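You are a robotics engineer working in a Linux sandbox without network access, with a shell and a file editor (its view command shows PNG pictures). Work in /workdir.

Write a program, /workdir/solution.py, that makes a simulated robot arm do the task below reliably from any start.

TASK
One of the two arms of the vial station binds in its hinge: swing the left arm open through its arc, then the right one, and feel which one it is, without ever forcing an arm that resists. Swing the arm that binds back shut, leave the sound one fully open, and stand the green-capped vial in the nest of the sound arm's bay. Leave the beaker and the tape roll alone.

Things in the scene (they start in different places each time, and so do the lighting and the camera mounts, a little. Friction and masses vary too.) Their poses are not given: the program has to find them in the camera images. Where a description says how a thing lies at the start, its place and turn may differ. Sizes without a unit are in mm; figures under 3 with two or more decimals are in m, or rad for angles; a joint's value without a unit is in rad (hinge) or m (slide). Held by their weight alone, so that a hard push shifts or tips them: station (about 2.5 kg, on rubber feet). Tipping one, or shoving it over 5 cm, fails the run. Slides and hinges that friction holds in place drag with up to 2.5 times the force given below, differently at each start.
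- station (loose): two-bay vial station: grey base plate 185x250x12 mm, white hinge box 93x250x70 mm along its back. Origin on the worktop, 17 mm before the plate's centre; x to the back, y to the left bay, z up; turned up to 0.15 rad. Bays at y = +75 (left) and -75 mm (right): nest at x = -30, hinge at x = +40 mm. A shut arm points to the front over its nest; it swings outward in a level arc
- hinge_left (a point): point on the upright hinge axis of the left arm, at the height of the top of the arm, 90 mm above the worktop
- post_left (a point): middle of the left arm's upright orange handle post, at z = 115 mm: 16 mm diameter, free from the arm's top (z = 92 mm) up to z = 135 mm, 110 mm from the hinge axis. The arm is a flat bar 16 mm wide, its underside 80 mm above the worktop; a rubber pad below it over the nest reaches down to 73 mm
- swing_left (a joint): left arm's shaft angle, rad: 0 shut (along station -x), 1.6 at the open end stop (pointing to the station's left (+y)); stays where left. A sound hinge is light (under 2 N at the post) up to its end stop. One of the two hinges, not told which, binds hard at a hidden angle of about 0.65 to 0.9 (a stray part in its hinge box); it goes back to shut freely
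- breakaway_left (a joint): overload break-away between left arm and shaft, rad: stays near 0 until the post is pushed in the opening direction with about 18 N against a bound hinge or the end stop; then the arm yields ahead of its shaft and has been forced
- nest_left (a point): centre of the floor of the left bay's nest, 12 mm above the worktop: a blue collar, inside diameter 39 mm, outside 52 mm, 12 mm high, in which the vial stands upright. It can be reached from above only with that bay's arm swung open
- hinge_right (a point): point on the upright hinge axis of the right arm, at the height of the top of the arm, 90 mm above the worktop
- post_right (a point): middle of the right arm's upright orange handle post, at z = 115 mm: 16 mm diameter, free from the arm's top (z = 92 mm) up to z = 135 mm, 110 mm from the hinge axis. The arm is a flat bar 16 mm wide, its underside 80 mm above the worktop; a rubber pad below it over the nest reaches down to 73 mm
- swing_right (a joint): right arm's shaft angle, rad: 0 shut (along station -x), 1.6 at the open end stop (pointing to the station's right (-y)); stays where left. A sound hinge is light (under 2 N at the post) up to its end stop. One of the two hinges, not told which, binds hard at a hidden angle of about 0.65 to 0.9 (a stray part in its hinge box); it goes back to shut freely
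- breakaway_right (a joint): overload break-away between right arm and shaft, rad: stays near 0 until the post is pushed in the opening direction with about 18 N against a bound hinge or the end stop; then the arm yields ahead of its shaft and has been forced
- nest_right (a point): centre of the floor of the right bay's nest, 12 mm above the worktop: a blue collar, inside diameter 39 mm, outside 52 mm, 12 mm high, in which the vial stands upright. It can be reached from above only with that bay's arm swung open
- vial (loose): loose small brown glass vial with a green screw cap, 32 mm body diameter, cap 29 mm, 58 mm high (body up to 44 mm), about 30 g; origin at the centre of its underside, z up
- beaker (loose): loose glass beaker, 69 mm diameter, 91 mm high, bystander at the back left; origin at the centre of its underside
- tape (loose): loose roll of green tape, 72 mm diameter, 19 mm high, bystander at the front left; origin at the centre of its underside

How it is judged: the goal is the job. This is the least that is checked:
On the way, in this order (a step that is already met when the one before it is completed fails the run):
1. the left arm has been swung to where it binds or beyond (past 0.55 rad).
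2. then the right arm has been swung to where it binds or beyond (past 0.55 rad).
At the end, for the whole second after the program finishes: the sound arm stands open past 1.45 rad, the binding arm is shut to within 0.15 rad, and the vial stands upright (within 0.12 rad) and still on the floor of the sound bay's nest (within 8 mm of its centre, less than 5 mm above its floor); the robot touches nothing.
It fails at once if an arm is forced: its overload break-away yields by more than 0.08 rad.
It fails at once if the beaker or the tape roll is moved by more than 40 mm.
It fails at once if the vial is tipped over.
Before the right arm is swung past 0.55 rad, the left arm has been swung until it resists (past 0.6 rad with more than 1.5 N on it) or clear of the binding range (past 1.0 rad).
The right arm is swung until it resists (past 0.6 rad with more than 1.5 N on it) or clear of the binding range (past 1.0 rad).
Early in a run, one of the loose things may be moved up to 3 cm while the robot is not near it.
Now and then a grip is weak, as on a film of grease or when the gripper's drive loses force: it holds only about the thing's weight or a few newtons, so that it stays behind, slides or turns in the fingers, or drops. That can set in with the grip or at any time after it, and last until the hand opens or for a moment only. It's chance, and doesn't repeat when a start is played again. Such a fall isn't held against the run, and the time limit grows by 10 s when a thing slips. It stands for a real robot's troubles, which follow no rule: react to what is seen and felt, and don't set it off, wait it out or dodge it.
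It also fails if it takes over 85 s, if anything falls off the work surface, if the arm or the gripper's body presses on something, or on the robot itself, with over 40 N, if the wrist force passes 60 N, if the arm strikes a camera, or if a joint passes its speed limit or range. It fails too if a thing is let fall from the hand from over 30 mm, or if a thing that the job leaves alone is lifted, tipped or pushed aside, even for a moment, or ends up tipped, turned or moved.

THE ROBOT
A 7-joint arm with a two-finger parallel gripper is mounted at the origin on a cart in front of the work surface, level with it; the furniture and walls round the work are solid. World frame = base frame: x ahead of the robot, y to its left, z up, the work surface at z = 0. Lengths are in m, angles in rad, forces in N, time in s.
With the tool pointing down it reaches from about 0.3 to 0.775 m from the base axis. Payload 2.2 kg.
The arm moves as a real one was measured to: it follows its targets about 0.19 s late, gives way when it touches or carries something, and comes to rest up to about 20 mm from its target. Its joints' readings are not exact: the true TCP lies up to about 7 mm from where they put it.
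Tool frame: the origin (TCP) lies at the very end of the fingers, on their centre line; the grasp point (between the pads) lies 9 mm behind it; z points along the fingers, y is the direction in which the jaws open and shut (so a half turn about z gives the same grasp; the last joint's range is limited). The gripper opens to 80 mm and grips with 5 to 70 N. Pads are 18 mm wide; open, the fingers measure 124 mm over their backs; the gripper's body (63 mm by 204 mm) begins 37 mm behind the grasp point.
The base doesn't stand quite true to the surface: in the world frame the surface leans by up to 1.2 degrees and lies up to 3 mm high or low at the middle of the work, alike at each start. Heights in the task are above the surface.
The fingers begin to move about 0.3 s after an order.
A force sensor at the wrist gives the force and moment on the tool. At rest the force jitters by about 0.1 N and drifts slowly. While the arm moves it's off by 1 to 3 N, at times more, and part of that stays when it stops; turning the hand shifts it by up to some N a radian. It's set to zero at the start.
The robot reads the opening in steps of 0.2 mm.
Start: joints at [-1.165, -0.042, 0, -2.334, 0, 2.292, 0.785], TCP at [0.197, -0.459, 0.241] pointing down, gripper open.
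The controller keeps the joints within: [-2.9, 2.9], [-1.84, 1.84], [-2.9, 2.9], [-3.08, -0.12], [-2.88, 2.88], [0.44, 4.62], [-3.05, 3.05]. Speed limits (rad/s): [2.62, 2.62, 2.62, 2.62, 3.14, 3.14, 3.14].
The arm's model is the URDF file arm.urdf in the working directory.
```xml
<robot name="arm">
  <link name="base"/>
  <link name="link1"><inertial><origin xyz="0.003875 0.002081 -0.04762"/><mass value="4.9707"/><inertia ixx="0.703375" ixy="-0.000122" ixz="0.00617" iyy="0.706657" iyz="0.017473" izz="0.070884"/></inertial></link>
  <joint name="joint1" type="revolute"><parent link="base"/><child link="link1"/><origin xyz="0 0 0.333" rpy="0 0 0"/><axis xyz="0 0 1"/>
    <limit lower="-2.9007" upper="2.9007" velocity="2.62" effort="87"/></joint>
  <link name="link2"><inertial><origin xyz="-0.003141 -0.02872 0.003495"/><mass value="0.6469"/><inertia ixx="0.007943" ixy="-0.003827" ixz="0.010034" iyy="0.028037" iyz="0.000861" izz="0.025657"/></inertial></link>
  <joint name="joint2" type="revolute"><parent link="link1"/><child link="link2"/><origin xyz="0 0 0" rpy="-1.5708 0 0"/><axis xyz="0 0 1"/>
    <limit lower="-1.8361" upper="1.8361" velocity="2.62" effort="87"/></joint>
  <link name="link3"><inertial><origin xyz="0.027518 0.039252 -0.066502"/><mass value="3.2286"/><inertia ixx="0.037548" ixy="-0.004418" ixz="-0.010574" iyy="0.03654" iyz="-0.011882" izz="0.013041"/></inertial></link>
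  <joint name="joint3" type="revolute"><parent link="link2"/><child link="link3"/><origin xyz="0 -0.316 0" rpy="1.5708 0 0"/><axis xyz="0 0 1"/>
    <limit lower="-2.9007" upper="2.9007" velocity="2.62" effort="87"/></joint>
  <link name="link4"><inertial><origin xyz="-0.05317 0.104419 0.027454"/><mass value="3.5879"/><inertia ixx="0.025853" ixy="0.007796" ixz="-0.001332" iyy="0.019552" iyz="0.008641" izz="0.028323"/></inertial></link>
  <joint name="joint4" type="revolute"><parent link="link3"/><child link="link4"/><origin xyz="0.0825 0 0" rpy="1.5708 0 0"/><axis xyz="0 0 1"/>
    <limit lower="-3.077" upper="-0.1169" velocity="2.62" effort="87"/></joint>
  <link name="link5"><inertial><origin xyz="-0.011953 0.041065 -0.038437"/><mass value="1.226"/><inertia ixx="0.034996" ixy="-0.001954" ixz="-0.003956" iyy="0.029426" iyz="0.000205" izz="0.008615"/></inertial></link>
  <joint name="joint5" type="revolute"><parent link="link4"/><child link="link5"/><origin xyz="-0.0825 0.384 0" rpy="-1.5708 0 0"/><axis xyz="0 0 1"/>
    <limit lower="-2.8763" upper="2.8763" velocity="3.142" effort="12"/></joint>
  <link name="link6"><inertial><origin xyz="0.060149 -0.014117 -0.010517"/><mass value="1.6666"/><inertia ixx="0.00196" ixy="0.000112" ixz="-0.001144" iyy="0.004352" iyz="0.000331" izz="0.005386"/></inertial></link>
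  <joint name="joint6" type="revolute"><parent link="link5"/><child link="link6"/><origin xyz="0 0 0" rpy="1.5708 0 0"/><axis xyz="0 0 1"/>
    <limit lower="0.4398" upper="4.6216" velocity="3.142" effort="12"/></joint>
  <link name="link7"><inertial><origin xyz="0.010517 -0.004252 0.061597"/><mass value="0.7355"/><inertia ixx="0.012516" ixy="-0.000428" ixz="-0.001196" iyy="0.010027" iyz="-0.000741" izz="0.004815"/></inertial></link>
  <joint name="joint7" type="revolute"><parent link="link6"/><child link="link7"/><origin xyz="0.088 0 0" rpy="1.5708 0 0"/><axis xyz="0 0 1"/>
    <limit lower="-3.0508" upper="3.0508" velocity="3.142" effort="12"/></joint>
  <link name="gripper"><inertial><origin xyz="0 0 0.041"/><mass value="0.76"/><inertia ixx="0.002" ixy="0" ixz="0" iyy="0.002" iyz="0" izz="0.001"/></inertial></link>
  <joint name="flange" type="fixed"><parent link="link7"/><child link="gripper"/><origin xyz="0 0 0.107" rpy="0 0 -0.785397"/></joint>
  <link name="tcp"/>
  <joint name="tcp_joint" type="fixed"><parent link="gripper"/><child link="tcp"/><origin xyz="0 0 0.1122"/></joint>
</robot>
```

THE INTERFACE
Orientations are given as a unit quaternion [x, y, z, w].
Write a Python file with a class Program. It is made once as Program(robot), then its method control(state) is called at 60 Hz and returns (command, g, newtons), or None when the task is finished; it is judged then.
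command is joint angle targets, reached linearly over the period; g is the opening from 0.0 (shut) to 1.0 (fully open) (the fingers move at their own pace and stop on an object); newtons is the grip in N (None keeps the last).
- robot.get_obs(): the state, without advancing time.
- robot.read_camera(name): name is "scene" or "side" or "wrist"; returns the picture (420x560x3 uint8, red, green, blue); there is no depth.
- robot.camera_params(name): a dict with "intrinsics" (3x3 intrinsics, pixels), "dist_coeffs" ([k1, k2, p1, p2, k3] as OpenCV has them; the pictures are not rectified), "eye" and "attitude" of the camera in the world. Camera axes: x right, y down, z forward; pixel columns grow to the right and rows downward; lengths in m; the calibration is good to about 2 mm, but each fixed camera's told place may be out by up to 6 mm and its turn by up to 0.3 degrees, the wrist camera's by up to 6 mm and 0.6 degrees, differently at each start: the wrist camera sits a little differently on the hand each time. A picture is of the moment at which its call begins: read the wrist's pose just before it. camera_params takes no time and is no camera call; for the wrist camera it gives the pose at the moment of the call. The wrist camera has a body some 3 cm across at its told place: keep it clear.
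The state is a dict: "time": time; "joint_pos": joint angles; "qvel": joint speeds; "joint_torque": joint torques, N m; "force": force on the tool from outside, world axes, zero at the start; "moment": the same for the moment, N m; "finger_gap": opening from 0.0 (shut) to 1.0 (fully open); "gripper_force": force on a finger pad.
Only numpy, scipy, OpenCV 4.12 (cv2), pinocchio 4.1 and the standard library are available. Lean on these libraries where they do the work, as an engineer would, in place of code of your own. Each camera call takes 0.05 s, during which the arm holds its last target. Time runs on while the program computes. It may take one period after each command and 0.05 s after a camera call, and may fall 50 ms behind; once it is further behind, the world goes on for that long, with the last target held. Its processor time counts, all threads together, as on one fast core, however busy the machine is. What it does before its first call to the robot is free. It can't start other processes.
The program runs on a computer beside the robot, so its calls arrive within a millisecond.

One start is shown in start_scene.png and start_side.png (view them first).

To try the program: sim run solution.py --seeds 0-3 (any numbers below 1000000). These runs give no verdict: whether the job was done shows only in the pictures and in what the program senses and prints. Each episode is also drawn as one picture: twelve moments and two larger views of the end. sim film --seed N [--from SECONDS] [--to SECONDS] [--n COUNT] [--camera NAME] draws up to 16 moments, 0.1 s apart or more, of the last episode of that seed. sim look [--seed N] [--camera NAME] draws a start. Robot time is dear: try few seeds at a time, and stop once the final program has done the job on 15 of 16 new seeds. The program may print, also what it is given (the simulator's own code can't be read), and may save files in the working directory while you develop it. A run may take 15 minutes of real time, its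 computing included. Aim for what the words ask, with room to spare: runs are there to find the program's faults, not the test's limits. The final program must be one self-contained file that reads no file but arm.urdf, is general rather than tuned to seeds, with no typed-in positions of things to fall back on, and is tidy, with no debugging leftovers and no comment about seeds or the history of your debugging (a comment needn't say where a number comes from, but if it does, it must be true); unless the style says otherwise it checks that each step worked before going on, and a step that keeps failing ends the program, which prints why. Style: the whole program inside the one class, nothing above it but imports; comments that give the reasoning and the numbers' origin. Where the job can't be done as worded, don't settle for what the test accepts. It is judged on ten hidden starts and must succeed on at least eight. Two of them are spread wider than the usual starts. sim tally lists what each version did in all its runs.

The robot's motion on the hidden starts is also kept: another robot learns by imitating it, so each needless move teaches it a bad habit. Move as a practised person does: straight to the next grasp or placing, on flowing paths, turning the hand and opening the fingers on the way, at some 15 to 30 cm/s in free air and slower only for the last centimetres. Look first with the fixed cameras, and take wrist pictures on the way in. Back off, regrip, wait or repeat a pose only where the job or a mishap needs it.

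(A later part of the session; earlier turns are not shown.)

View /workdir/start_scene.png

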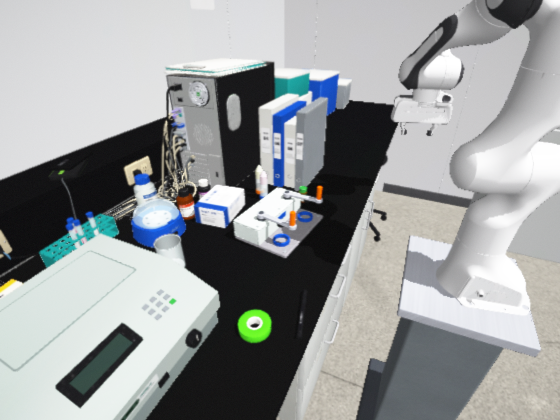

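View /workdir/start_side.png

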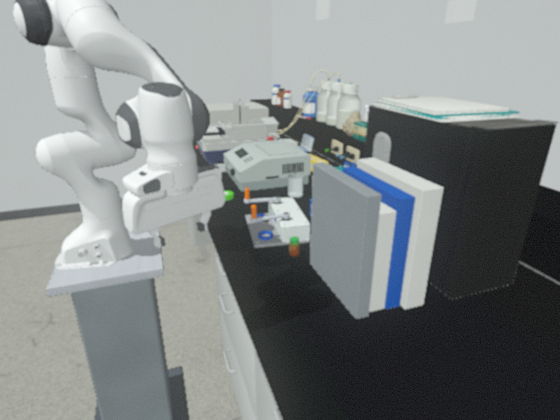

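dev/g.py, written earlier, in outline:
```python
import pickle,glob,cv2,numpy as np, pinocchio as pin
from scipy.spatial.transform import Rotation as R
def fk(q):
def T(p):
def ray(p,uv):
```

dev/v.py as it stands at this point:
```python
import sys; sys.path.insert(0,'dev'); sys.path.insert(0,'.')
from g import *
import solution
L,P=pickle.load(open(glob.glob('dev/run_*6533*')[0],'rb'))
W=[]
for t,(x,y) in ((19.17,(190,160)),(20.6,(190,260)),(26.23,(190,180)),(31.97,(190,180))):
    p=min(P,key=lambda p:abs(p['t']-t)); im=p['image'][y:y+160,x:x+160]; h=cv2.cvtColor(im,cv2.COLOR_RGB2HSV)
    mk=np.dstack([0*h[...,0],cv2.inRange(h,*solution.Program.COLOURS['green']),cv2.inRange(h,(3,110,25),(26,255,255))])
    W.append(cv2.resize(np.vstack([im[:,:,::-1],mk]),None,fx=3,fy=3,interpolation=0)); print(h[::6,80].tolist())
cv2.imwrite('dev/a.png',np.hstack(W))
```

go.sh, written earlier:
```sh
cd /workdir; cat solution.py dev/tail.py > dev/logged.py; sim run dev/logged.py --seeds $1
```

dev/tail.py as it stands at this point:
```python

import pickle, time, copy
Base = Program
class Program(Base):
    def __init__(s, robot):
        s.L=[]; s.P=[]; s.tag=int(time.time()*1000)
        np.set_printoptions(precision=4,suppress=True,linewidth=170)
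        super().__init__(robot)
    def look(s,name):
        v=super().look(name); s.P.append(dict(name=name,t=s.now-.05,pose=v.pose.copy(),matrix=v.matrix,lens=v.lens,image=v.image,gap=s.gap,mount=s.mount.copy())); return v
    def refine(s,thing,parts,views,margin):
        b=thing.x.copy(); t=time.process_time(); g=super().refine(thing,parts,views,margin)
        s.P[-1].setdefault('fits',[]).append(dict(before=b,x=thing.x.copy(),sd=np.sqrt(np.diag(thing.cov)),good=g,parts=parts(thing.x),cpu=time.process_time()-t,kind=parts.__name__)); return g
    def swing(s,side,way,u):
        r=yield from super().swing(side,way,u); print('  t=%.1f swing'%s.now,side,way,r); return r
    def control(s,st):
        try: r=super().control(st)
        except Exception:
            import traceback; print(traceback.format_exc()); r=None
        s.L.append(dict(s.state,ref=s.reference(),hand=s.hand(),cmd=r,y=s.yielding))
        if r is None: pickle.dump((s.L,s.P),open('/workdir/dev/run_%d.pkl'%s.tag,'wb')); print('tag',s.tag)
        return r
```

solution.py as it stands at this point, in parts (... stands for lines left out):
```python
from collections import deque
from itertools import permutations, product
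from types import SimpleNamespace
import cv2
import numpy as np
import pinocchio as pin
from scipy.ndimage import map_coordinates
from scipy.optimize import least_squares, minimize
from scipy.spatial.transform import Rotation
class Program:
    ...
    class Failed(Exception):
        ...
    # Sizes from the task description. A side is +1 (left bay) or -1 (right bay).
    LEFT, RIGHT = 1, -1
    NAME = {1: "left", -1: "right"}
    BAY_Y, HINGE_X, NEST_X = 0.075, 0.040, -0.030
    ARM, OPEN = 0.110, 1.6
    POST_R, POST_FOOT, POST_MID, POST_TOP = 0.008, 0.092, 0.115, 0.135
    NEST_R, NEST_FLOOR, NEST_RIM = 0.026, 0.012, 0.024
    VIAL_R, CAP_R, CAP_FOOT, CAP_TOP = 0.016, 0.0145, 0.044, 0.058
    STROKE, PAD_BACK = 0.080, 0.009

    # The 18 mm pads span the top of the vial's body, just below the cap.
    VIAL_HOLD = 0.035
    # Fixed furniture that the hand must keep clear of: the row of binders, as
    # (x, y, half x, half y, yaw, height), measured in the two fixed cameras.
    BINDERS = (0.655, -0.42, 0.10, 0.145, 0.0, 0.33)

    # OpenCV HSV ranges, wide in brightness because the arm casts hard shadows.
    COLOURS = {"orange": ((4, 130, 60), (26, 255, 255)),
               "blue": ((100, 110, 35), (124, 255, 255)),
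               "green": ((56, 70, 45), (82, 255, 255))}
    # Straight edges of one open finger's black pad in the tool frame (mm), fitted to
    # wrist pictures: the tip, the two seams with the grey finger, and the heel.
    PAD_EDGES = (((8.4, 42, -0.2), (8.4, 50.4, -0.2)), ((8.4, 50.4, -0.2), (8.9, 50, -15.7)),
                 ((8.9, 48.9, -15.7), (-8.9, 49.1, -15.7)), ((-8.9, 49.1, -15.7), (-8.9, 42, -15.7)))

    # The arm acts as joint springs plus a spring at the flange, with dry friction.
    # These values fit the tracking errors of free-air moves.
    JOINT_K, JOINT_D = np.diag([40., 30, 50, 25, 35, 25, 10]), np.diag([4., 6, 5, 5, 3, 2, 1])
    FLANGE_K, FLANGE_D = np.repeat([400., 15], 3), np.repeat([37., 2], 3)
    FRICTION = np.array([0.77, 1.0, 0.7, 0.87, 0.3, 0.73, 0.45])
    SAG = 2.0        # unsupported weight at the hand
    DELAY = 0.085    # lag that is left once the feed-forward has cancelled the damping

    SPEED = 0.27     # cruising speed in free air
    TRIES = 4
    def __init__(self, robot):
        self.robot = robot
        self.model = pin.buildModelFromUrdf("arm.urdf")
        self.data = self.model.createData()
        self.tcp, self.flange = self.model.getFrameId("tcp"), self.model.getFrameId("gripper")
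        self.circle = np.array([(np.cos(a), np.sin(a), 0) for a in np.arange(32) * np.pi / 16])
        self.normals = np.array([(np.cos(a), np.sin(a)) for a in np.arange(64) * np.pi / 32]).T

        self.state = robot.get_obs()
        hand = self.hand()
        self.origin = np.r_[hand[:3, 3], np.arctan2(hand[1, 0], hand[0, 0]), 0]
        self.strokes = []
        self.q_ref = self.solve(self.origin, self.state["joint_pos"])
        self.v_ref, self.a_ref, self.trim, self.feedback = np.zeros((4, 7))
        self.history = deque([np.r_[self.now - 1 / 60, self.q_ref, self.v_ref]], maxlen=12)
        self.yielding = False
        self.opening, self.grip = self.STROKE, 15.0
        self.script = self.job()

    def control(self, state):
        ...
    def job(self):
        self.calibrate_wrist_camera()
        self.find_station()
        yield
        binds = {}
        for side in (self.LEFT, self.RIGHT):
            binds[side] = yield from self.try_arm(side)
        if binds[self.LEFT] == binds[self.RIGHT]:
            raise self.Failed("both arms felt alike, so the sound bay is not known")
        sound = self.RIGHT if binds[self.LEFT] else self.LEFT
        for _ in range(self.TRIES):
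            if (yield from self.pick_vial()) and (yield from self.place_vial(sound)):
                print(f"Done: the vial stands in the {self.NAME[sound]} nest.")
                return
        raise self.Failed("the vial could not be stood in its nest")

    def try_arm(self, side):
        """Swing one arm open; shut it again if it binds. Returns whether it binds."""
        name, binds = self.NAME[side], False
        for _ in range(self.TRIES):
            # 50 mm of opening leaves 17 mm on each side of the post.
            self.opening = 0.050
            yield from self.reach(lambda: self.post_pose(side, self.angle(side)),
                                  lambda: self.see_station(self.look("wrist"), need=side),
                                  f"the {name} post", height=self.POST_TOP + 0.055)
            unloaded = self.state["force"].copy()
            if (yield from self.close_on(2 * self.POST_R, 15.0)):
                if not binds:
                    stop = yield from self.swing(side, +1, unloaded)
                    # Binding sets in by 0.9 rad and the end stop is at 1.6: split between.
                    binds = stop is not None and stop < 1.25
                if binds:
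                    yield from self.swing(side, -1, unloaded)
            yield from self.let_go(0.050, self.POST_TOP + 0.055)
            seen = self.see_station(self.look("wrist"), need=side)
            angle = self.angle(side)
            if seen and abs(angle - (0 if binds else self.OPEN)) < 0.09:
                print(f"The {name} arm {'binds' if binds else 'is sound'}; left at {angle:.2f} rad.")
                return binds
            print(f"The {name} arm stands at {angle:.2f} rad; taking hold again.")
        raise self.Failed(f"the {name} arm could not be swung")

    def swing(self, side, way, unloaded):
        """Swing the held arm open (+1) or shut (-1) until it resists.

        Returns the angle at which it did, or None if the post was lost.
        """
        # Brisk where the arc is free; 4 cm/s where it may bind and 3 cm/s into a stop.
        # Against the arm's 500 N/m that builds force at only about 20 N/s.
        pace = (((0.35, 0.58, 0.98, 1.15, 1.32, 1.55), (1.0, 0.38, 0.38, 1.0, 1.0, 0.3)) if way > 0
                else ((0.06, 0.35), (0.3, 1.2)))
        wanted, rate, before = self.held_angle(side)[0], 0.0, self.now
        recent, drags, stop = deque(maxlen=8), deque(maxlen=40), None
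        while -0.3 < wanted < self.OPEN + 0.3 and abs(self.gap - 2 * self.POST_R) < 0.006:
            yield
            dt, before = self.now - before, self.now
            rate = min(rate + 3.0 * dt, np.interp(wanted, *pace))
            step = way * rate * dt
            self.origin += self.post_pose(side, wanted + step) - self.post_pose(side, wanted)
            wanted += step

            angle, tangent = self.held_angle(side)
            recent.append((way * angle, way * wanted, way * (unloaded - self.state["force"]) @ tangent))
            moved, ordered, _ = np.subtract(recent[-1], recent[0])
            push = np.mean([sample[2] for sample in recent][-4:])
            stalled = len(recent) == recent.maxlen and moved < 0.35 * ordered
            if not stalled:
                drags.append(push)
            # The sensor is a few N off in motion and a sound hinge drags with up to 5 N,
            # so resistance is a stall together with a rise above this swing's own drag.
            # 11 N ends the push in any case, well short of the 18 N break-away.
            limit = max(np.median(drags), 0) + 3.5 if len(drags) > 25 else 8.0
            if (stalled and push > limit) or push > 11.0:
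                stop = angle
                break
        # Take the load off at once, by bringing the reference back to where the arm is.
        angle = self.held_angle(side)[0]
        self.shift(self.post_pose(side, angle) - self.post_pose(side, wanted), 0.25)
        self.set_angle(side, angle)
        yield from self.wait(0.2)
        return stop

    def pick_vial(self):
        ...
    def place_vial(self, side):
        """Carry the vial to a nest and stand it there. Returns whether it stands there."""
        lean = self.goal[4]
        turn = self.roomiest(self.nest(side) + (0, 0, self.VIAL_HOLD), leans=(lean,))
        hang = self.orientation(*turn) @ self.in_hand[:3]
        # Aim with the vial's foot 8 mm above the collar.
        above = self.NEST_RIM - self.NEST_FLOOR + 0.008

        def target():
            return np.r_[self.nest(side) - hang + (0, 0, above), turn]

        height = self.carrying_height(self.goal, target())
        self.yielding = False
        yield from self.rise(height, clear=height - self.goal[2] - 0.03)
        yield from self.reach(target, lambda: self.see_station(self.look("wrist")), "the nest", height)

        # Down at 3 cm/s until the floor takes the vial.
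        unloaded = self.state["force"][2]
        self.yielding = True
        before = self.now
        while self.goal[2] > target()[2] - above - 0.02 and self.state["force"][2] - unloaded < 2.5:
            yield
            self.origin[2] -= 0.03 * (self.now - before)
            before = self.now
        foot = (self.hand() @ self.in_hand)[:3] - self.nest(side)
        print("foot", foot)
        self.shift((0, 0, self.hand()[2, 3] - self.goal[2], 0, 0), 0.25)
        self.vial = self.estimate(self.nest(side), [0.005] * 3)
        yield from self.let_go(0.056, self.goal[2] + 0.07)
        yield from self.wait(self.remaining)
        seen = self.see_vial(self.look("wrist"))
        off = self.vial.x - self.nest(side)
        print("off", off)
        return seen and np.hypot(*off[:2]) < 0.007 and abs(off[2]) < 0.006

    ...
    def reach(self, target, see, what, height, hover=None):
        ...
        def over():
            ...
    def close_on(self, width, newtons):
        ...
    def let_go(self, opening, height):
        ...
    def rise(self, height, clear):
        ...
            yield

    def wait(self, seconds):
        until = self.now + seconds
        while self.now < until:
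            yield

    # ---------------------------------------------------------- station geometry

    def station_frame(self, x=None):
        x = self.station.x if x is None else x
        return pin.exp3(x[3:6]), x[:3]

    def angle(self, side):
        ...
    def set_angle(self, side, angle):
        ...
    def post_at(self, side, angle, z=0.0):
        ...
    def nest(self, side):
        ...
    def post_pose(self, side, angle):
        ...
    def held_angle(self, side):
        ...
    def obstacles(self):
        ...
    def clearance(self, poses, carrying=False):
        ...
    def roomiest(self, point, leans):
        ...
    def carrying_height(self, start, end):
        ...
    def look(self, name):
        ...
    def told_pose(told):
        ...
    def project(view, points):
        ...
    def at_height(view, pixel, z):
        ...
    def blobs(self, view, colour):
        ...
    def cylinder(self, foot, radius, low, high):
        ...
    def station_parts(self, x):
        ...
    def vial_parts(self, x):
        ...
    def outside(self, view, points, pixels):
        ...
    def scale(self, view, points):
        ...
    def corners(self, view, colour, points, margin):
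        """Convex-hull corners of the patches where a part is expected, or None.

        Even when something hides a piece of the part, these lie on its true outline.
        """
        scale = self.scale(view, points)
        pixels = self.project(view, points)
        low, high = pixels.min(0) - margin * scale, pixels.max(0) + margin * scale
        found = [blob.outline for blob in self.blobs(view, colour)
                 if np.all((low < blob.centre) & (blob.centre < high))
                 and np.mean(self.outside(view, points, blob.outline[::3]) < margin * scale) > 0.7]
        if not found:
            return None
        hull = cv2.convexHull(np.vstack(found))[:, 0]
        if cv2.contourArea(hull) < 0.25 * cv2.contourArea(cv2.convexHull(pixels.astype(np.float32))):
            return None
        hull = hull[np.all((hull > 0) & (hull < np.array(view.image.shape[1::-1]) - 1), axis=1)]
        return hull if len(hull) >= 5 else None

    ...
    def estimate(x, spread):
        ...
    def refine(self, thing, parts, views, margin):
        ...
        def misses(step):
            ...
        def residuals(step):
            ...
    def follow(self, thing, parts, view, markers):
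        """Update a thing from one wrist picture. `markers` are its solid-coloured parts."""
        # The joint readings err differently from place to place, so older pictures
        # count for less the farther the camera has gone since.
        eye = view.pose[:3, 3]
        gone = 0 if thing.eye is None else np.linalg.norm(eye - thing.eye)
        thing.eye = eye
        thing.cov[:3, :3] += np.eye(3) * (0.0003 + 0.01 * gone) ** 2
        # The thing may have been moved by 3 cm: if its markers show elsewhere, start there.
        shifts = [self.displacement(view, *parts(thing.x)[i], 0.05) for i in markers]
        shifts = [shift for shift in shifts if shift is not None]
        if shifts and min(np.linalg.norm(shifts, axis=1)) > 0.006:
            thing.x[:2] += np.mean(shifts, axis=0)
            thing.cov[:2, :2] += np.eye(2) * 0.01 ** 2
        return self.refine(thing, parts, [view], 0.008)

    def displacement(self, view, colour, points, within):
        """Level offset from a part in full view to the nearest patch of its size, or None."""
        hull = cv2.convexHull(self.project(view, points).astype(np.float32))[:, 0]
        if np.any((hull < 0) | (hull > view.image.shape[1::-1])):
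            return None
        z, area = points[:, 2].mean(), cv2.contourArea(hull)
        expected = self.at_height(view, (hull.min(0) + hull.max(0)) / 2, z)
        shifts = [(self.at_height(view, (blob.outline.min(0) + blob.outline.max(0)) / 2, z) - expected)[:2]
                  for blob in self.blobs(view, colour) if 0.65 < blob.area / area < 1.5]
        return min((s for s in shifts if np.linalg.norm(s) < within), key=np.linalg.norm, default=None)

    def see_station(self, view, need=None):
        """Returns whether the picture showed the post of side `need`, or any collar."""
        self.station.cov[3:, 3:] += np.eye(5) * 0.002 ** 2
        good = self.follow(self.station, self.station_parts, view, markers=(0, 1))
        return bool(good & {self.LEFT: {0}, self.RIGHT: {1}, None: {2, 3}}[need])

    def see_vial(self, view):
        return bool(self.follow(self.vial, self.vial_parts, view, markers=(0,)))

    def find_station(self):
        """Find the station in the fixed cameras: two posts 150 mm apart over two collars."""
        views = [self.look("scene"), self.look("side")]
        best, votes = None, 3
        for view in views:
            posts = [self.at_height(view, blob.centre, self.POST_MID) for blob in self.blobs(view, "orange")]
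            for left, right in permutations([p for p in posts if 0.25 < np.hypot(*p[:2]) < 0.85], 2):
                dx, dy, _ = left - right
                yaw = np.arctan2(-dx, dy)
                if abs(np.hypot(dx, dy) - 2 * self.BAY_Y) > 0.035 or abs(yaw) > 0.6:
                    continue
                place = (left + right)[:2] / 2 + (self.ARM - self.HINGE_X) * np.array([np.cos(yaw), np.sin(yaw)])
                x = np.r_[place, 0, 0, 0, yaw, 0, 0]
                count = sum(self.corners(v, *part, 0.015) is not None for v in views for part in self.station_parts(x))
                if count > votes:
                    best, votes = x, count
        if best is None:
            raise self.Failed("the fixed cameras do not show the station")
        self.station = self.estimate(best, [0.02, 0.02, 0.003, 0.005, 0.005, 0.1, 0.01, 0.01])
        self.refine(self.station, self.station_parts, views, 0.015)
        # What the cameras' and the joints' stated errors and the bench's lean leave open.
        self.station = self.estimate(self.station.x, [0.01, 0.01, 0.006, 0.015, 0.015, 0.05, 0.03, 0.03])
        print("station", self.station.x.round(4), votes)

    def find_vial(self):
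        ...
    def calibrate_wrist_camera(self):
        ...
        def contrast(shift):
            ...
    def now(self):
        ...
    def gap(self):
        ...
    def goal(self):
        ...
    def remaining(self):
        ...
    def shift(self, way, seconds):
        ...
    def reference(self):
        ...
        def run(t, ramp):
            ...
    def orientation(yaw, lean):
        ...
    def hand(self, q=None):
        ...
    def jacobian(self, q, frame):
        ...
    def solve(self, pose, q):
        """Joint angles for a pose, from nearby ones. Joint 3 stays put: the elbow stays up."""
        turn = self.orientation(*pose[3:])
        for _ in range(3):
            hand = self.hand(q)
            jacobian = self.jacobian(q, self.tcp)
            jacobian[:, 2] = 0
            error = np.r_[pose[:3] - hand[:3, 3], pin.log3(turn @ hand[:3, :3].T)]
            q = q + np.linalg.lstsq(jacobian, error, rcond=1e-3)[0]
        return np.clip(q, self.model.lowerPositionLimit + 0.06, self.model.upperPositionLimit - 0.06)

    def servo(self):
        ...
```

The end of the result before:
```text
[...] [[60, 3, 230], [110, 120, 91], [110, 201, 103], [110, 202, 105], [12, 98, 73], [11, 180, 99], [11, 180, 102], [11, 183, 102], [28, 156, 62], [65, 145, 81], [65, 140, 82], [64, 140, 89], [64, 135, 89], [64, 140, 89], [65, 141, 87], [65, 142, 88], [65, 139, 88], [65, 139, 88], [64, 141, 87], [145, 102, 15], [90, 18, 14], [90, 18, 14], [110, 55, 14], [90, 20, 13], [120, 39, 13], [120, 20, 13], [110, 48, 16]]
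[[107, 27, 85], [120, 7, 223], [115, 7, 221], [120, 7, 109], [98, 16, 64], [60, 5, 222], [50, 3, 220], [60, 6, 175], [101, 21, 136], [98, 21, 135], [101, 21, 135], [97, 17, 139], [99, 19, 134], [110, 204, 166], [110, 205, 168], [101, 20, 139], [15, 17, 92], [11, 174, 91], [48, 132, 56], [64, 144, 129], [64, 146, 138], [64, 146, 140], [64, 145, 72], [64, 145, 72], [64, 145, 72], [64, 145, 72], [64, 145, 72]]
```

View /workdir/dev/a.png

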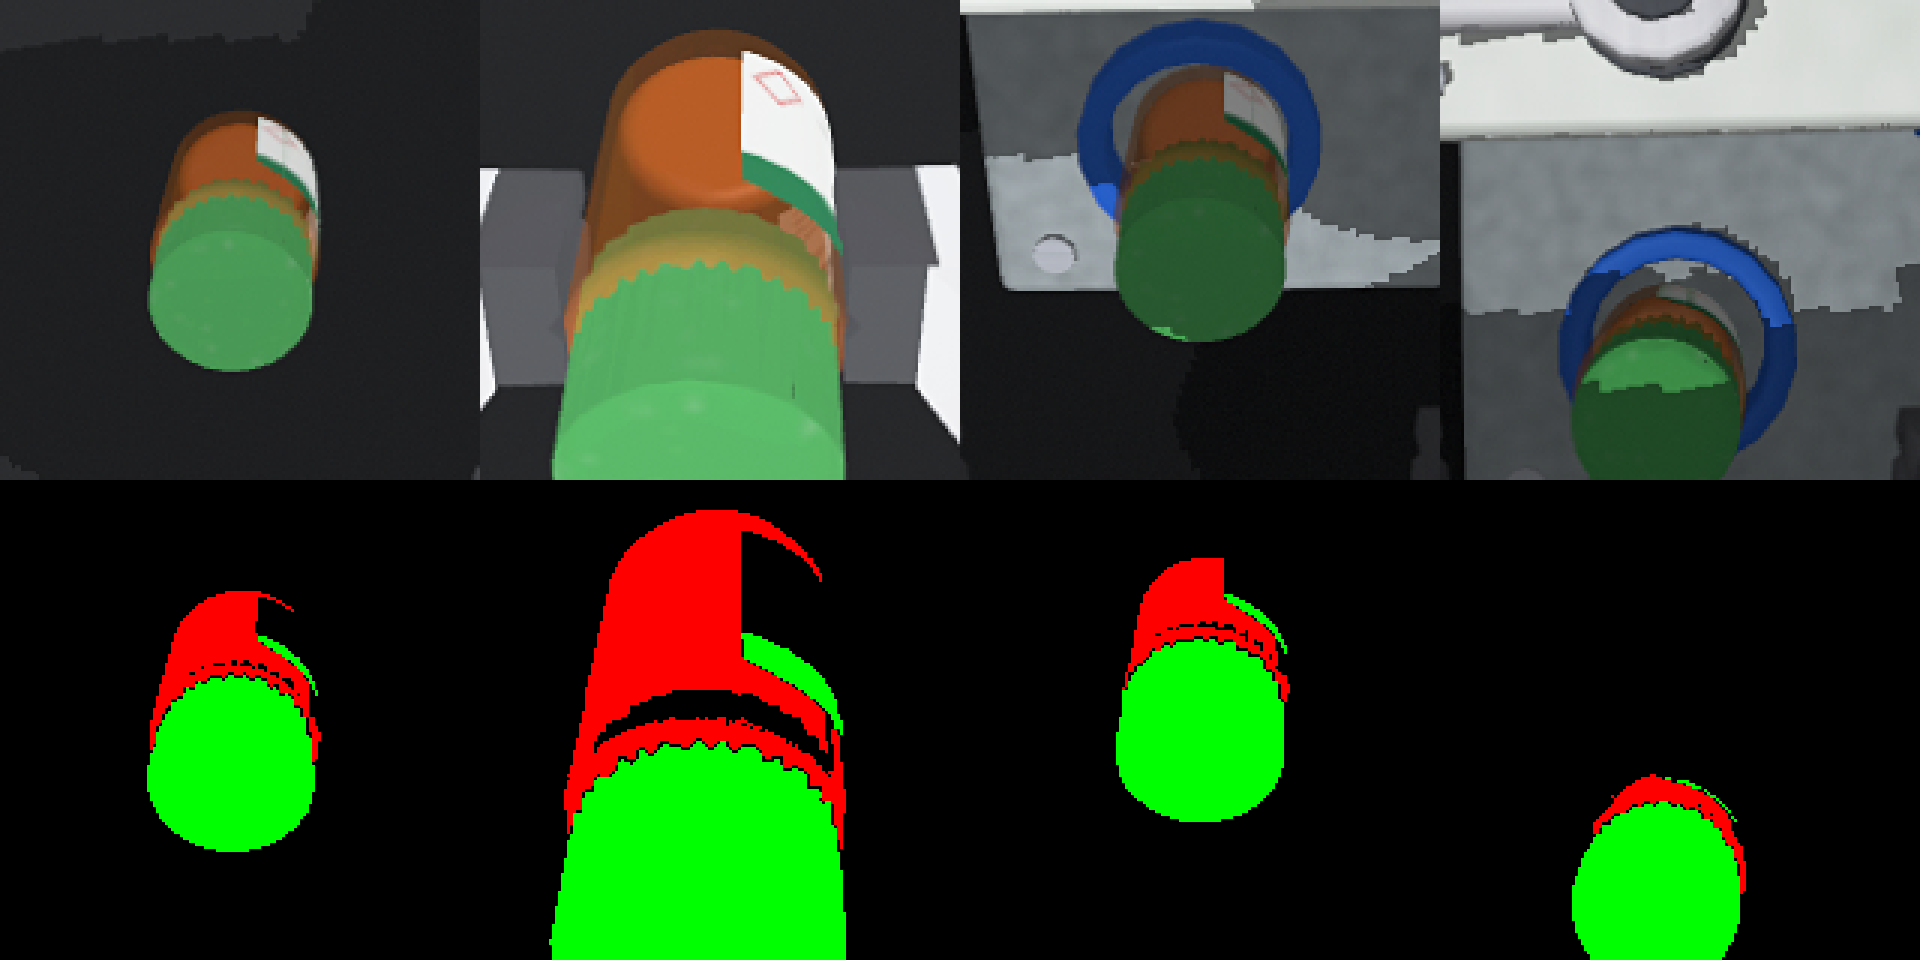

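```bash
cd /workdir; cat > dev/v.py <<'E'
import sys; sys.path.insert(0,'dev'); sys.path.insert(0,'.')
from g import *
import solution
from types import SimpleNamespace as NS
from scipy.optimize import least_squares
class Rb:
    def get_obs(s): return D[0]['obs']
s=solution.Program(Rb())
L,P=pickle.load(open(glob.glob('dev/run_*6533*')[0],'rb'))
V=[]
for p in P:
    if p['name']=='wrist' and 18.2<p['t']<20.7:
        v=NS(**p); M=v.mount.copy(); M[:3,3]+=np.array([2.41-4.93,-2.73+1.62,3.04-4.36])*1e-3; v.pose=v.pose@np.linalg.inv(v.mount)@M
        h=cv2.cvtColor(v.image,cv2.COLOR_RGB2HSV); c=max(cv2.findContours(cv2.inRange(h,(56,70,35),(71,255,255)),0,1)[0],key=cv2.contourArea)
        H=cv2.convexHull(c)[:,0]; V.append((v,H[H[:,1]<418]))
def res(x): return np.concatenate([s.outside(v,s.cylinder(x[:3],x[3],x[4],.058),H)+.3 for v,H in V])
o=least_squares(res,[.468,-.192,0,.0145,.046],x_scale=.001); print(o.x,o.fun.std())
for v,H in V:
    print(least_squares(lambda x:s.outside(v,s.cylinder(x,o.x[3],o.x[4],.058),H)+.3,o.x[:3],x_scale=.001).x)
E
python3 dev/v.py
```

```text
[ 0.4663 -0.1905  0.0031  0.0143  0.0447] 0.8204204151346879
[ 0.4676 -0.1898  0.0052]
[ 0.467  -0.191   0.0051]
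[ 0.4669 -0.1907  0.0045]
[ 0.4664 -0.1896  0.0032]
[ 0.4656 -0.1908  0.0024]
```

```bash
cd /workdir; cat > dev/edit.py <<'E'
import re
s=open('solution.py').read()
def rep(a,b,n=1):
    global s
    assert s.count(a)>=1,a
    s=s.replace(a,b) if n==0 else s.replace(a,b,n)
def between(a,b,new):
    global s
    i=s.index(a); j=s.index(b,i); s=s[:i]+new+s[j:]
def save(): open('solution.py','w').write(s)
E
cat > dev/e1.py <<'E'
exec(open('dev/edit.py').read())
rep("0.016, 0.0145, 0.044, 0.058","0.016, 0.0145, 0.045, 0.058")
rep("VIAL_HOLD = 0.035","VIAL_HOLD = 0.037\n    # Height of the grasp point between jobs: the fingertips pass 4 cm over the posts.\n    TRAVEL = 0.185")
rep('((56, 70, 45), (82, 255, 255))','((56, 70, 35), (71, 255, 255))')
between("    PAD_EDGES =","\n    # The arm acts","""    PAD_EDGES = (((8.5, 42, -4.3), (8.5, 48.8, -4.3)), ((8.5, 48.8, -4.3), (8.9, 48.5, -18.9)),
                 ((8.9, 47.7, -18.9), (-8.9, 47.7, -18.9)), ((-8.9, 47.7, -18.9), (-8.9, 42, -18.9)))
""")
rep("        self.q_ref = self.solve(self.origin, self.state[\"joint_pos\"])","        self.q_ref = self.state[\"joint_pos\"].copy()")
rep("        self.yielding = False\n        self.opening, self.grip","        self.yielding = False\n        self.held = None\n        self.opening, self.grip")
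between("        for _ in range(self.TRIES):\n            if (yield from self.pick","    def swing",'''        for _ in range(self.TRIES):
            if (yield from self.pick_vial(sound)) and (yield from self.place_vial(sound)):
                print(f"Done: the vial stands in the {self.NAME[sound]} nest.")
                return
        raise self.Failed("the vial could not be stood in its nest")

    def try_arm(self, side):
        """Swing one arm open; shut it again if it binds. Returns whether it binds."""
        name, binds = self.NAME[side], False
        for _ in range(self.TRIES):
            # 50 mm of opening leaves 17 mm on each side of the post.
            self.opening = 0.050
            yield from self.reach(lambda: self.post_pose(side, self.angle(side)),
                                  lambda: self.see_station(self.look("wrist"), side),
                                  f"the {name} post", self.TRAVEL)
            if (yield from self.close_on(2 * self.POST_R, 15.0)):
                if not binds:
                    stop = yield from self.swing(side, +1)
                    # Binding sets in by 0.9 rad and the end stop is at 1.6: split between.
                    binds = stop is not None and stop < 1.25
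                if binds:
                    yield from self.swing(side, -1)
            yield from self.let_go(0.050, self.TRAVEL)
            seen = self.see_station(self.look("wrist"), side)
            angle = self.angle(side)
            if seen and abs(angle - (0 if binds else self.OPEN)) < 0.09:
                print(f"The {name} arm {'binds' if binds else 'is sound'}; left at {angle:.2f} rad.")
                return binds
            print(f"The {name} arm stands at {angle:.2f} rad; taking hold again.")
        raise self.Failed(f"the {name} arm could not be swung")

''')
rep("def swing(self, side, way, unloaded):","def swing(self, side, way):")
rep("(unloaded - self.state[\"force\"]) @ tangent","(self.unloaded - self.state[\"force\"]) @ tangent")
between("        # Take the load off at once","    # ---------------------------------------------------------- station geometry",'''        # Take most of the load off at once; the rest keeps the arm from springing back.
        angle = self.held_angle(side)[0]
        self.shift(0.6 * (self.post_pose(side, angle) - self.post_pose(side, wanted)), 0.35)
        self.set_angle(side, angle)
        return stop

    def pick_vial(self, side):
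        """Grip the standing vial. Returns whether it is in the hand."""
        self.find_vial()
        # 60 mm of opening leaves 14 mm on each side of the vial.
        self.opening = 0.060
        hold = np.array([0, 0, self.VIAL_HOLD])
        # A lean of 0.2 rad lifts the wrist camera clear of the hinge at the nest;
        # more draws the hand back from things behind the vial.
        turn = self.roomiest(self.vial.x + hold, leans=(0.2, 0.45))
        yield from self.reach(lambda: np.r_[self.vial.x + hold, turn],
                              lambda: self.see_vial(self.look("wrist")), "the vial", self.TRAVEL)
        if (yield from self.close_on(2 * self.VIAL_R, 25.0)):
            # The vial's frame in the hand's; the jaws have centred it between them.
            self.held = np.linalg.solve(self.hand(), pin.SE3(np.eye(3), self.vial.x).homogeneous)
            self.held[1, 3], self.slid = 0, 0.0
            return True
        print("The fingers missed the vial.")
        yield from self.let_go(0.060, self.TRAVEL)
        return False

    def place_vial(self, side):
        """Carry the vial to a nest and stand it there. Returns whether it stands there."""
        turn = self.roomiest(self.nest(side) + (0, 0, self.VIAL_HOLD), leans=(self.goal[4],))
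        # Aim with the vial's foot 8 mm above the collar.
        above = self.NEST_RIM - self.NEST_FLOOR + 0.008

        def target():
            hang = self.orientation(*turn) @ self.held[:3, 3] - (0, 0, self.slid)
            return np.r_[self.nest(side) - hang + (0, 0, above), turn]

        def see():
            view = self.look("wrist")
            self.see_held(view)
            return self.see_station(view)

        height = self.carrying_height(self.goal, target())
        yield from self.rise(height)
        yield from self.reach(target, see, "the nest", height)
        yield from self.lower(side)
        self.see_held(self.look("wrist"))
        print("foot", self.foot() - self.nest(side))
        self.held = None
        self.vial = self.estimate(self.nest(side), [0.005] * 3)
        yield from self.let_go(0.056, self.goal[2] + 0.07)
        yield from self.wait(self.remaining)
        seen = self.see_vial(self.look("wrist"))
        off = self.vial.x - self.nest(side)
        print("off", off)
        return seen and np.hypot(*off[:2]) < 0.007 and abs(off[2]) < 0.007

    def lower(self, side):
        """Lower the held vial at 3 cm/s until something takes its weight."""
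        rate, before, recent = 0.0, self.now, deque(maxlen=7)
        unloaded = self.state["force"][2]
        while (height := self.foot()[2] - self.nest(side)[2]) > -0.006:
            yield
            dt, before = self.now - before, self.now
            rate = min(rate + 0.15 * dt, 0.03)
            self.origin[2] -= rate * dt
            # Steer until the foot is at the collar; from there the collar may guide it.
            self.yielding = height < self.NEST_RIM - self.NEST_FLOOR + 0.002
            recent.append((self.hand()[2, 3], self.state["force"][2]))
            (first, *_, last), forces = np.transpose(recent) if len(recent) > 1 else ((1, 0), 0)
            if len(recent) == recent.maxlen and first - last < 0.001 and np.mean(forces) - unloaded > 1.5:
                break
            if self.reference()[2] < self.hand()[2, 3] - 0.015:
                break
        self.shift((0, 0, 0.5 * (self.hand()[2, 3] - self.goal[2]), 0, 0), 0.3)

    def foot(self):
        """Where the underside of the held vial is."""
        return (self.hand() @ self.held)[:3, 3] - (0, 0, self.slid)

    # ------------------------------------------------------------ hand movements

    def reach(self, target, see, what, height):
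        """Travel at a height to above target(), then come down, re-aiming on the way.

        see() takes a picture, updates target() and says whether the thing was in it.
        Returns 0.25 s before the hand arrives, so that the next action joins on.
        """
        def over():
            return np.r_[target()[:2], height, target()[3:]]

        self.yielding, aimed = False, over()
        way = aimed - self.goal
        # The hand turns on the way, at no more than 1.3 rad/s.
        self.shift(way, 0.6 + max(np.linalg.norm(way[:3]) / self.SPEED, abs(way[3:]).max() / 1.3))
        arrival = self.now + self.remaining
        descending, sightings, next_look = False, 0, 0.0
        while not descending or self.remaining > 0.25:
            yield
            if self.now > max(next_look, arrival - 1.2) and (not descending or self.remaining > 0.6):
                sightings += see()
                next_look = self.now + 0.2
                fresh = target() if descending else over()
                self.shift(fresh - aimed, 0.4 + 12 * np.linalg.norm((fresh - aimed)[:3]))
                aimed = fresh
            # Once the thing has been seen, the descent starts as the travel slows down.
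            if not descending and sightings and self.now > arrival - 0.55:
                descending, fresh = True, target()
                self.shift(fresh - aimed, 0.9 + 3.5 * abs(fresh[2] - aimed[2]))
                aimed = fresh
            if not descending and self.now > arrival + 1.5:
                raise self.Failed(f"the wrist camera does not see {what}")

    def close_on(self, width, newtons):
        """Shut the fingers. Returns whether they stopped on something of this width."""
        self.opening, self.grip = 0.0, newtons
        deadline, gaps = self.now + 1.8, deque(maxlen=4)
        while self.now < deadline:
            yield
            gaps.append(self.gap)
            # The last reading before the pads touch is the force sensor's zero.
            self.yielding = self.gap < width + 0.008
            if not self.yielding:
                self.unloaded = self.state["force"].copy()
            elif len(gaps) == gaps.maxlen and np.ptp(gaps) < 0.0003:
                break
        return abs(self.gap - width) < 0.004

    def let_go(self, opening, height):
        """Open the fingers and, as soon as they are off the thing, start upward."""
        start, self.opening, deadline = self.gap, opening, self.now + 1.2
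        while self.gap < min(start + 0.006, opening - 0.002) and self.now < deadline:
            yield
        yield from self.rise(height)

    def rise(self, height):
        """Start upward to a height; returns when a level move may begin to blend in."""
        self.yielding = False
        way = height - self.goal[2]
        self.shift((0, 0, way, 0, 0), 0.7 + 3.5 * abs(way))
        yield from self.wait(self.remaining - 0.65)

    def wait(self, seconds):
        until = self.now + seconds
        while self.now < until:
            yield

''')
between("        found = [blob.outline","        if cv2.contourArea(hull) < 0.25",'''        found = [blob for blob in self.blobs(view, colour)
                 if np.all((low < blob.centre) & (blob.centre < high))
                 and np.mean(self.outside(view, points, blob.outline[::3]) < margin * scale) > 0.7]
        if not found:
            return None
        # An arm can cut a collar in two. Posts and the cap are one patch each.
        found = found if colour == "blue" else [max(found, key=lambda blob: blob.area)]
        hull = cv2.convexHull(np.vstack([blob.outline for blob in found]))[:, 0]
''')
between("        # The thing may have been moved by 3 cm","    def displacement",'''        # The thing may have been moved by 3 cm: if its markers show elsewhere, try there first.
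        shifts = [self.displacement(view, *parts(thing.x)[i], 0.05) for i in markers]
        shifts = [shift for shift in shifts if shift is not None]
        if shifts and min(np.linalg.norm(shifts, axis=1)) > 0.008:
            moved = SimpleNamespace(x=thing.x.copy(), cov=thing.cov.copy())
            moved.x[:2] += np.mean(shifts, axis=0)
            moved.cov[:2, :2] += np.eye(2) * 0.01 ** 2
            good = self.refine(moved, parts, [view], 0.010)
            if len(good) >= len(markers):
                thing.x, thing.cov = moved.x, moved.cov
                return good
        return self.refine(thing, parts, [view], 0.010)

''')
rep('''def see_station(self, view, need=None):
        """Returns whether the picture showed the post of side `need`, or any collar."""''','''def see_station(self, view, side=None):
        """Returns whether the picture showed a side's post or, with no side, a collar."""''')
rep('''markers=(0, 1))
        return bool(good & {self.LEFT: {0}, self.RIGHT: {1}, None: {2, 3}}[need])''','''markers=(0, 1))
        return bool(good & {self.LEFT: {0}, self.RIGHT: {1}, None: {2, 3}}[side])''')
rep('''    def find_station(self):''','''    def see_held(self, view):
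        """Measure how far the held vial has slid down, then blank it out of the picture."""
        vial = view.pose @ np.linalg.solve(self.mount, self.held)
        slide = self.estimate([self.slid], [0.01])

        def place(points, slid):
            return (points - (0, 0, slid)) @ vial[:3, :3].T + vial[:3, 3]

        cap = self.vial_parts(np.zeros(3))[0][1]
        seen = bool(self.refine(slide, lambda x: [("green", place(cap, x[0]))], [view], 0.015))
        self.slid = slide.x[0]
        print("slid", seen, round(self.slid, 4), round(self.gap, 4))
        # Its brown glass would pass for a post.
        body = place(self.cylinder(np.zeros(3), self.VIAL_R + 0.002, -0.003, self.CAP_TOP), self.slid)
        cv2.fillConvexPoly(view.hsv, cv2.convexHull(self.project(view, body).astype(np.int32)), (0, 0, 0))
        return seen

    def find_station(self):''')
rep("x = np.r_[place, 0, 0, 0, yaw, 0, 0]","x = np.r_[place, 0, 0, 0, yaw, 0.05, 0.05]")
rep("0.005, 0.005, 0.1, 0.01, 0.01])","0.005, 0.005, 0.1, 0.06, 0.06])")
rep("[0.01, 0.01, 0.006, 0.015, 0.015, 0.05, 0.03, 0.03]","[0.01, 0.01, 0.006, 0.015, 0.015, 0.05, 0.06, 0.06]")
rep("> 0.035 or abs(yaw)","> 0.045 or abs(yaw)")
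between('        """Joint angles for a pose','        return np.clip(q, self.model','''        """Joint angles for a pose, from nearby ones."""
        turn = self.orientation(*pose[3:])
        # The spare freedom eases joints 3 and 5 toward zero: elbow up, wrist untwisted.
        q = q - 0.01 * q * (0, 0, 1, 0, 1, 0, 0)
        for _ in range(3):
            hand = self.hand(q)
            error = np.r_[pose[:3] - hand[:3, 3], pin.log3(turn @ hand[:3, :3].T)]
            q = q + np.linalg.lstsq(self.jacobian(q, self.tcp), error, rcond=1e-3)[0]
''')
save()
E
python3 dev/e1.py; sed -i 's/def swing(s,side,way,u)/def swing(s,side,way)/; s/super().swing(side,way,u)/super().swing(side,way)/' dev/tail.py
sed -i "s/^    def __init__(s, robot):/    def __init__(s, robot):/; s/s.L.append(dict(s.state/s.L.append(dict(s.state/" dev/tail.py
cat > dev/ikt.py <<'E'
import sys; sys.path.insert(0,'dev'); sys.path.insert(0,'.')
from g import *
import solution
class Rb:
    def get_obs(s): return D[0]['obs']
s=solution.Program(Rb())
def path(W):
    q=s.q_ref.copy(); a=s.origin.copy(); mx=0*q; 
    for b,Tt in W:
        b=np.array(b,float)
        for u in np.linspace(0,1,int(Tt*60)):
            qn=s.solve(a+(b-a)*u,q); mx=np.maximum(mx,abs(qn-q)*60); q=qn
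        a=b; print('  ',b,q.round(2))
    print(mx.round(2))
path([([.48,.26,.185,0,0],3),([.58,.37,.115,-1.35,0],2),([.45,.1,.185,.35,0],1.4),([.56,-.02,.115,1.57,0],2),([.53,-.25,.185,.8,.45],1),([.53,-.25,.037,.8,.45],.7),([.53,-.25,.16,.8,.45],.6),([.57,.25,.16,0,.45],2),([.57,.25,.05,0,.45],.6)])
path([([.4,.05,.185,0,0],3),([.4,-.1,.115,.35,0],1),([.35,-.12,.185,0,.2],.5),([.35,-.12,.037,0,.2],.7),([.35,-.12,.1,0,.2],.4),([.44,-.1,.1,0,.2],.4),([.44,-.1,.05,0,.2],.4)])
E
python3 dev/ikt.py && bash dev/go.sh 1-3
```

```text
   [0.48  0.26  0.185 0.    0.   ] [-0.02  0.22  0.52 -2.22 -0.16  2.41  1.4 ]
   [ 0.58   0.37   0.115 -1.35   0.   ] [ 0.51  0.68  0.07 -1.64 -0.06  2.32  2.74]
   [0.45  0.1   0.185 0.35  0.   ] [ 0.07 -0.02  0.15 -2.52  0.01  2.49  0.65]
   [ 0.56  -0.02   0.115  1.57   0.   ] [-0.13  0.37  0.09 -2.19 -0.06  2.55 -0.78]
   [ 0.53  -0.25   0.185  0.8    0.45 ] [-0.6   0.28  0.08 -2.13  0.65  2.42 -1.03]
   [ 0.53  -0.25   0.037  0.8    0.45 ] [-0.68  0.61  0.19 -2.07  0.77  2.67 -1.23]
   [ 0.53 -0.25  0.16  0.8   0.45] [-0.69  0.33  0.18 -2.14  0.64  2.48 -1.04]
   [0.57 0.25 0.16 0.   0.45] [ 1.08  0.44 -0.62 -2.23  0.15  2.99  1.19]
   [0.57 0.25 0.05 0.   0.45] [ 0.86  0.68 -0.39 -2.17  0.17  3.19  1.21]
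[1.9  0.6  1.53 0.93 1.06 0.58 1.92]
   [0.4   0.05  0.185 0.    0.   ] [-0.25 -0.2   0.39 -2.7   0.13  2.51  0.82]
   [ 0.4   -0.1    0.115  0.35   0.   ] [-0.35  0.04  0.1  -2.69 -0.01  2.73  0.2 ]
   [ 0.35  -0.12   0.185  0.     0.2  ] [-0.36 -0.34  0.04 -2.92  0.21  2.77  0.27]
   [ 0.35  -0.12   0.037  0.     0.2  ] [-0.32  0.33  0.21 -2.62  1.75  3.18 -1.1 ]
   [ 0.35 -0.12  0.1   0.    0.2 ] [-0.17  0.01 -0.03 -2.88  0.7   3.08 -0.11]
   [ 0.44 -0.1   0.1   0.    0.2 ] [-0.08  0.16 -0.09 -2.67  0.39  3.02  0.24]
   [ 0.44 -0.1   0.05  0.    0.2 ] [-0.26  0.34  0.12 -2.62  0.48  3.16  0.14]
[1.16 1.1  1.46 1.19 4.02 0.87 4.02]
seed 1: ran (22.83 s)
  peaks (forces smoothed over 0.04 s; joint_speed as a share of its limit): {'wrist_N': 7.73, 'joint_speed': 0.46}
  printed:
    mount [1.8105 4.2422 2.1579] 0.6520695
    station [ 0.538   0.0883 -0.0045 -0.0014  0.0002  0.138   0.0836  0.0514] 8
      t=5.9 swing 1 1 0.7951764988295844
      t=7.3 swing 1 -1 0.011141023106984874
    The left arm binds; left at -0.00 rad.
      t=13.6 swing -1 1 1.5929674523393351
    The right arm is sound; left at 1.61 rad.
    vial [ 0.429  -0.1453 -0.0048] 2
    turn [ 0.429  -0.1453  0.0322] [0.15 0.2 ] 0.0930506426699628
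    turn [ 0.5206 -0.0009  0.045 ] [0.15 0.2 ] 0.030064737740700623
    carry 0.1
    slid True -0.0 0.0308
    slid True -0.0 0.0308
    slid True -0.0001 0.0308
    slid True -0.0 0.0308
    slid True -0.0 0.0308
    slid True 0.0 0.0308
    foot [ 0.0021 -0.0002  0.0012]
    off [ 0.0028 -0.0003 -0.0007]
    Done: the vial stands in the right nest.
    tag 1799216991103
seed 2: ran (23.43 s)
  peaks (forces smoothed over 0.04 s; joint_speed as a share of its limit): {'wrist_N': 40.56, 'joint_speed': 0.64}
  printed:
    mount [ 4.0328 -0.2816  0.6317] 0.7561367
    station [ 0.5432  0.0181 -0.0027 -0.0007  0.0009 -0.1116  0.0381  0.0555] 7
      t=5.8 swing 1 1 0.7898967350617181
      t=7.3 swing 1 -1 0.01184749844822785
    The left arm binds; left at -0.00 rad.
      t=13.6 swing -1 1 1.601217877260514
    The right arm is sound; left at 1.61 rad.
    vial [ 0.3959 -0.3123 -0.0039] 2
    turn [ 0.3959 -0.3123  0.0331] [-0.   0.2] 0.07134731927505937
    turn [ 0.5138 -0.0712  0.0459] [-0.15  0.2 ] 0.03200177684064323
    carry 0.1
    slid True 0.001 0.0308
    slid True 0.0009 0.0308
    slid True 0.0009 0.0308
    slid True 0.0009 0.0308
    slid True 0.0009 0.0308
    slid True 0.0008 0.0308
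    foot [ 0.0021 -0.0005 -0.0013]
    off [ 0.0024 -0.0017 -0.0026]
    Done: the vial stands in the right nest.
    tag 1799216990789
seed 3: ran (16.02 s)
  peaks (forces smoothed over 0.04 s; joint_speed as a share of its limit): {'wrist_N': 7.36, 'joint_speed': 0.44}
  printed:
    mount [-1.1191  0.0399  3.3796] 0.817694
    station [ 0.5427  0.1263 -0.0031 -0.0027  0.0008  0.0241  0.0817  0.0911] 8
      t=6.1 swing 1 1 0.7769798731945095
      t=7.6 swing 1 -1 0.00198190122741282
    The left arm binds; left at -0.00 rad.
      t=13.9 swing -1 1 1.604594577168911
    The right arm is sound; left at 1.62 rad.
    vial [ 0.5448 -0.2524 -0.0045] 2
    turn [ 0.5448 -0.2524  0.0325] [-0.    0.45] -0.004333526025428202
    Stopped: there is no room for the hand round the vial
    tag 1799216990646
seed 1 drawn, picture: /workdir/pics/film_21_1.png
seed 2 drawn, picture: /workdir/pics/film_21_2.png
seed 3 drawn, picture: /workdir/pics/film_21_3.png
3 run
```

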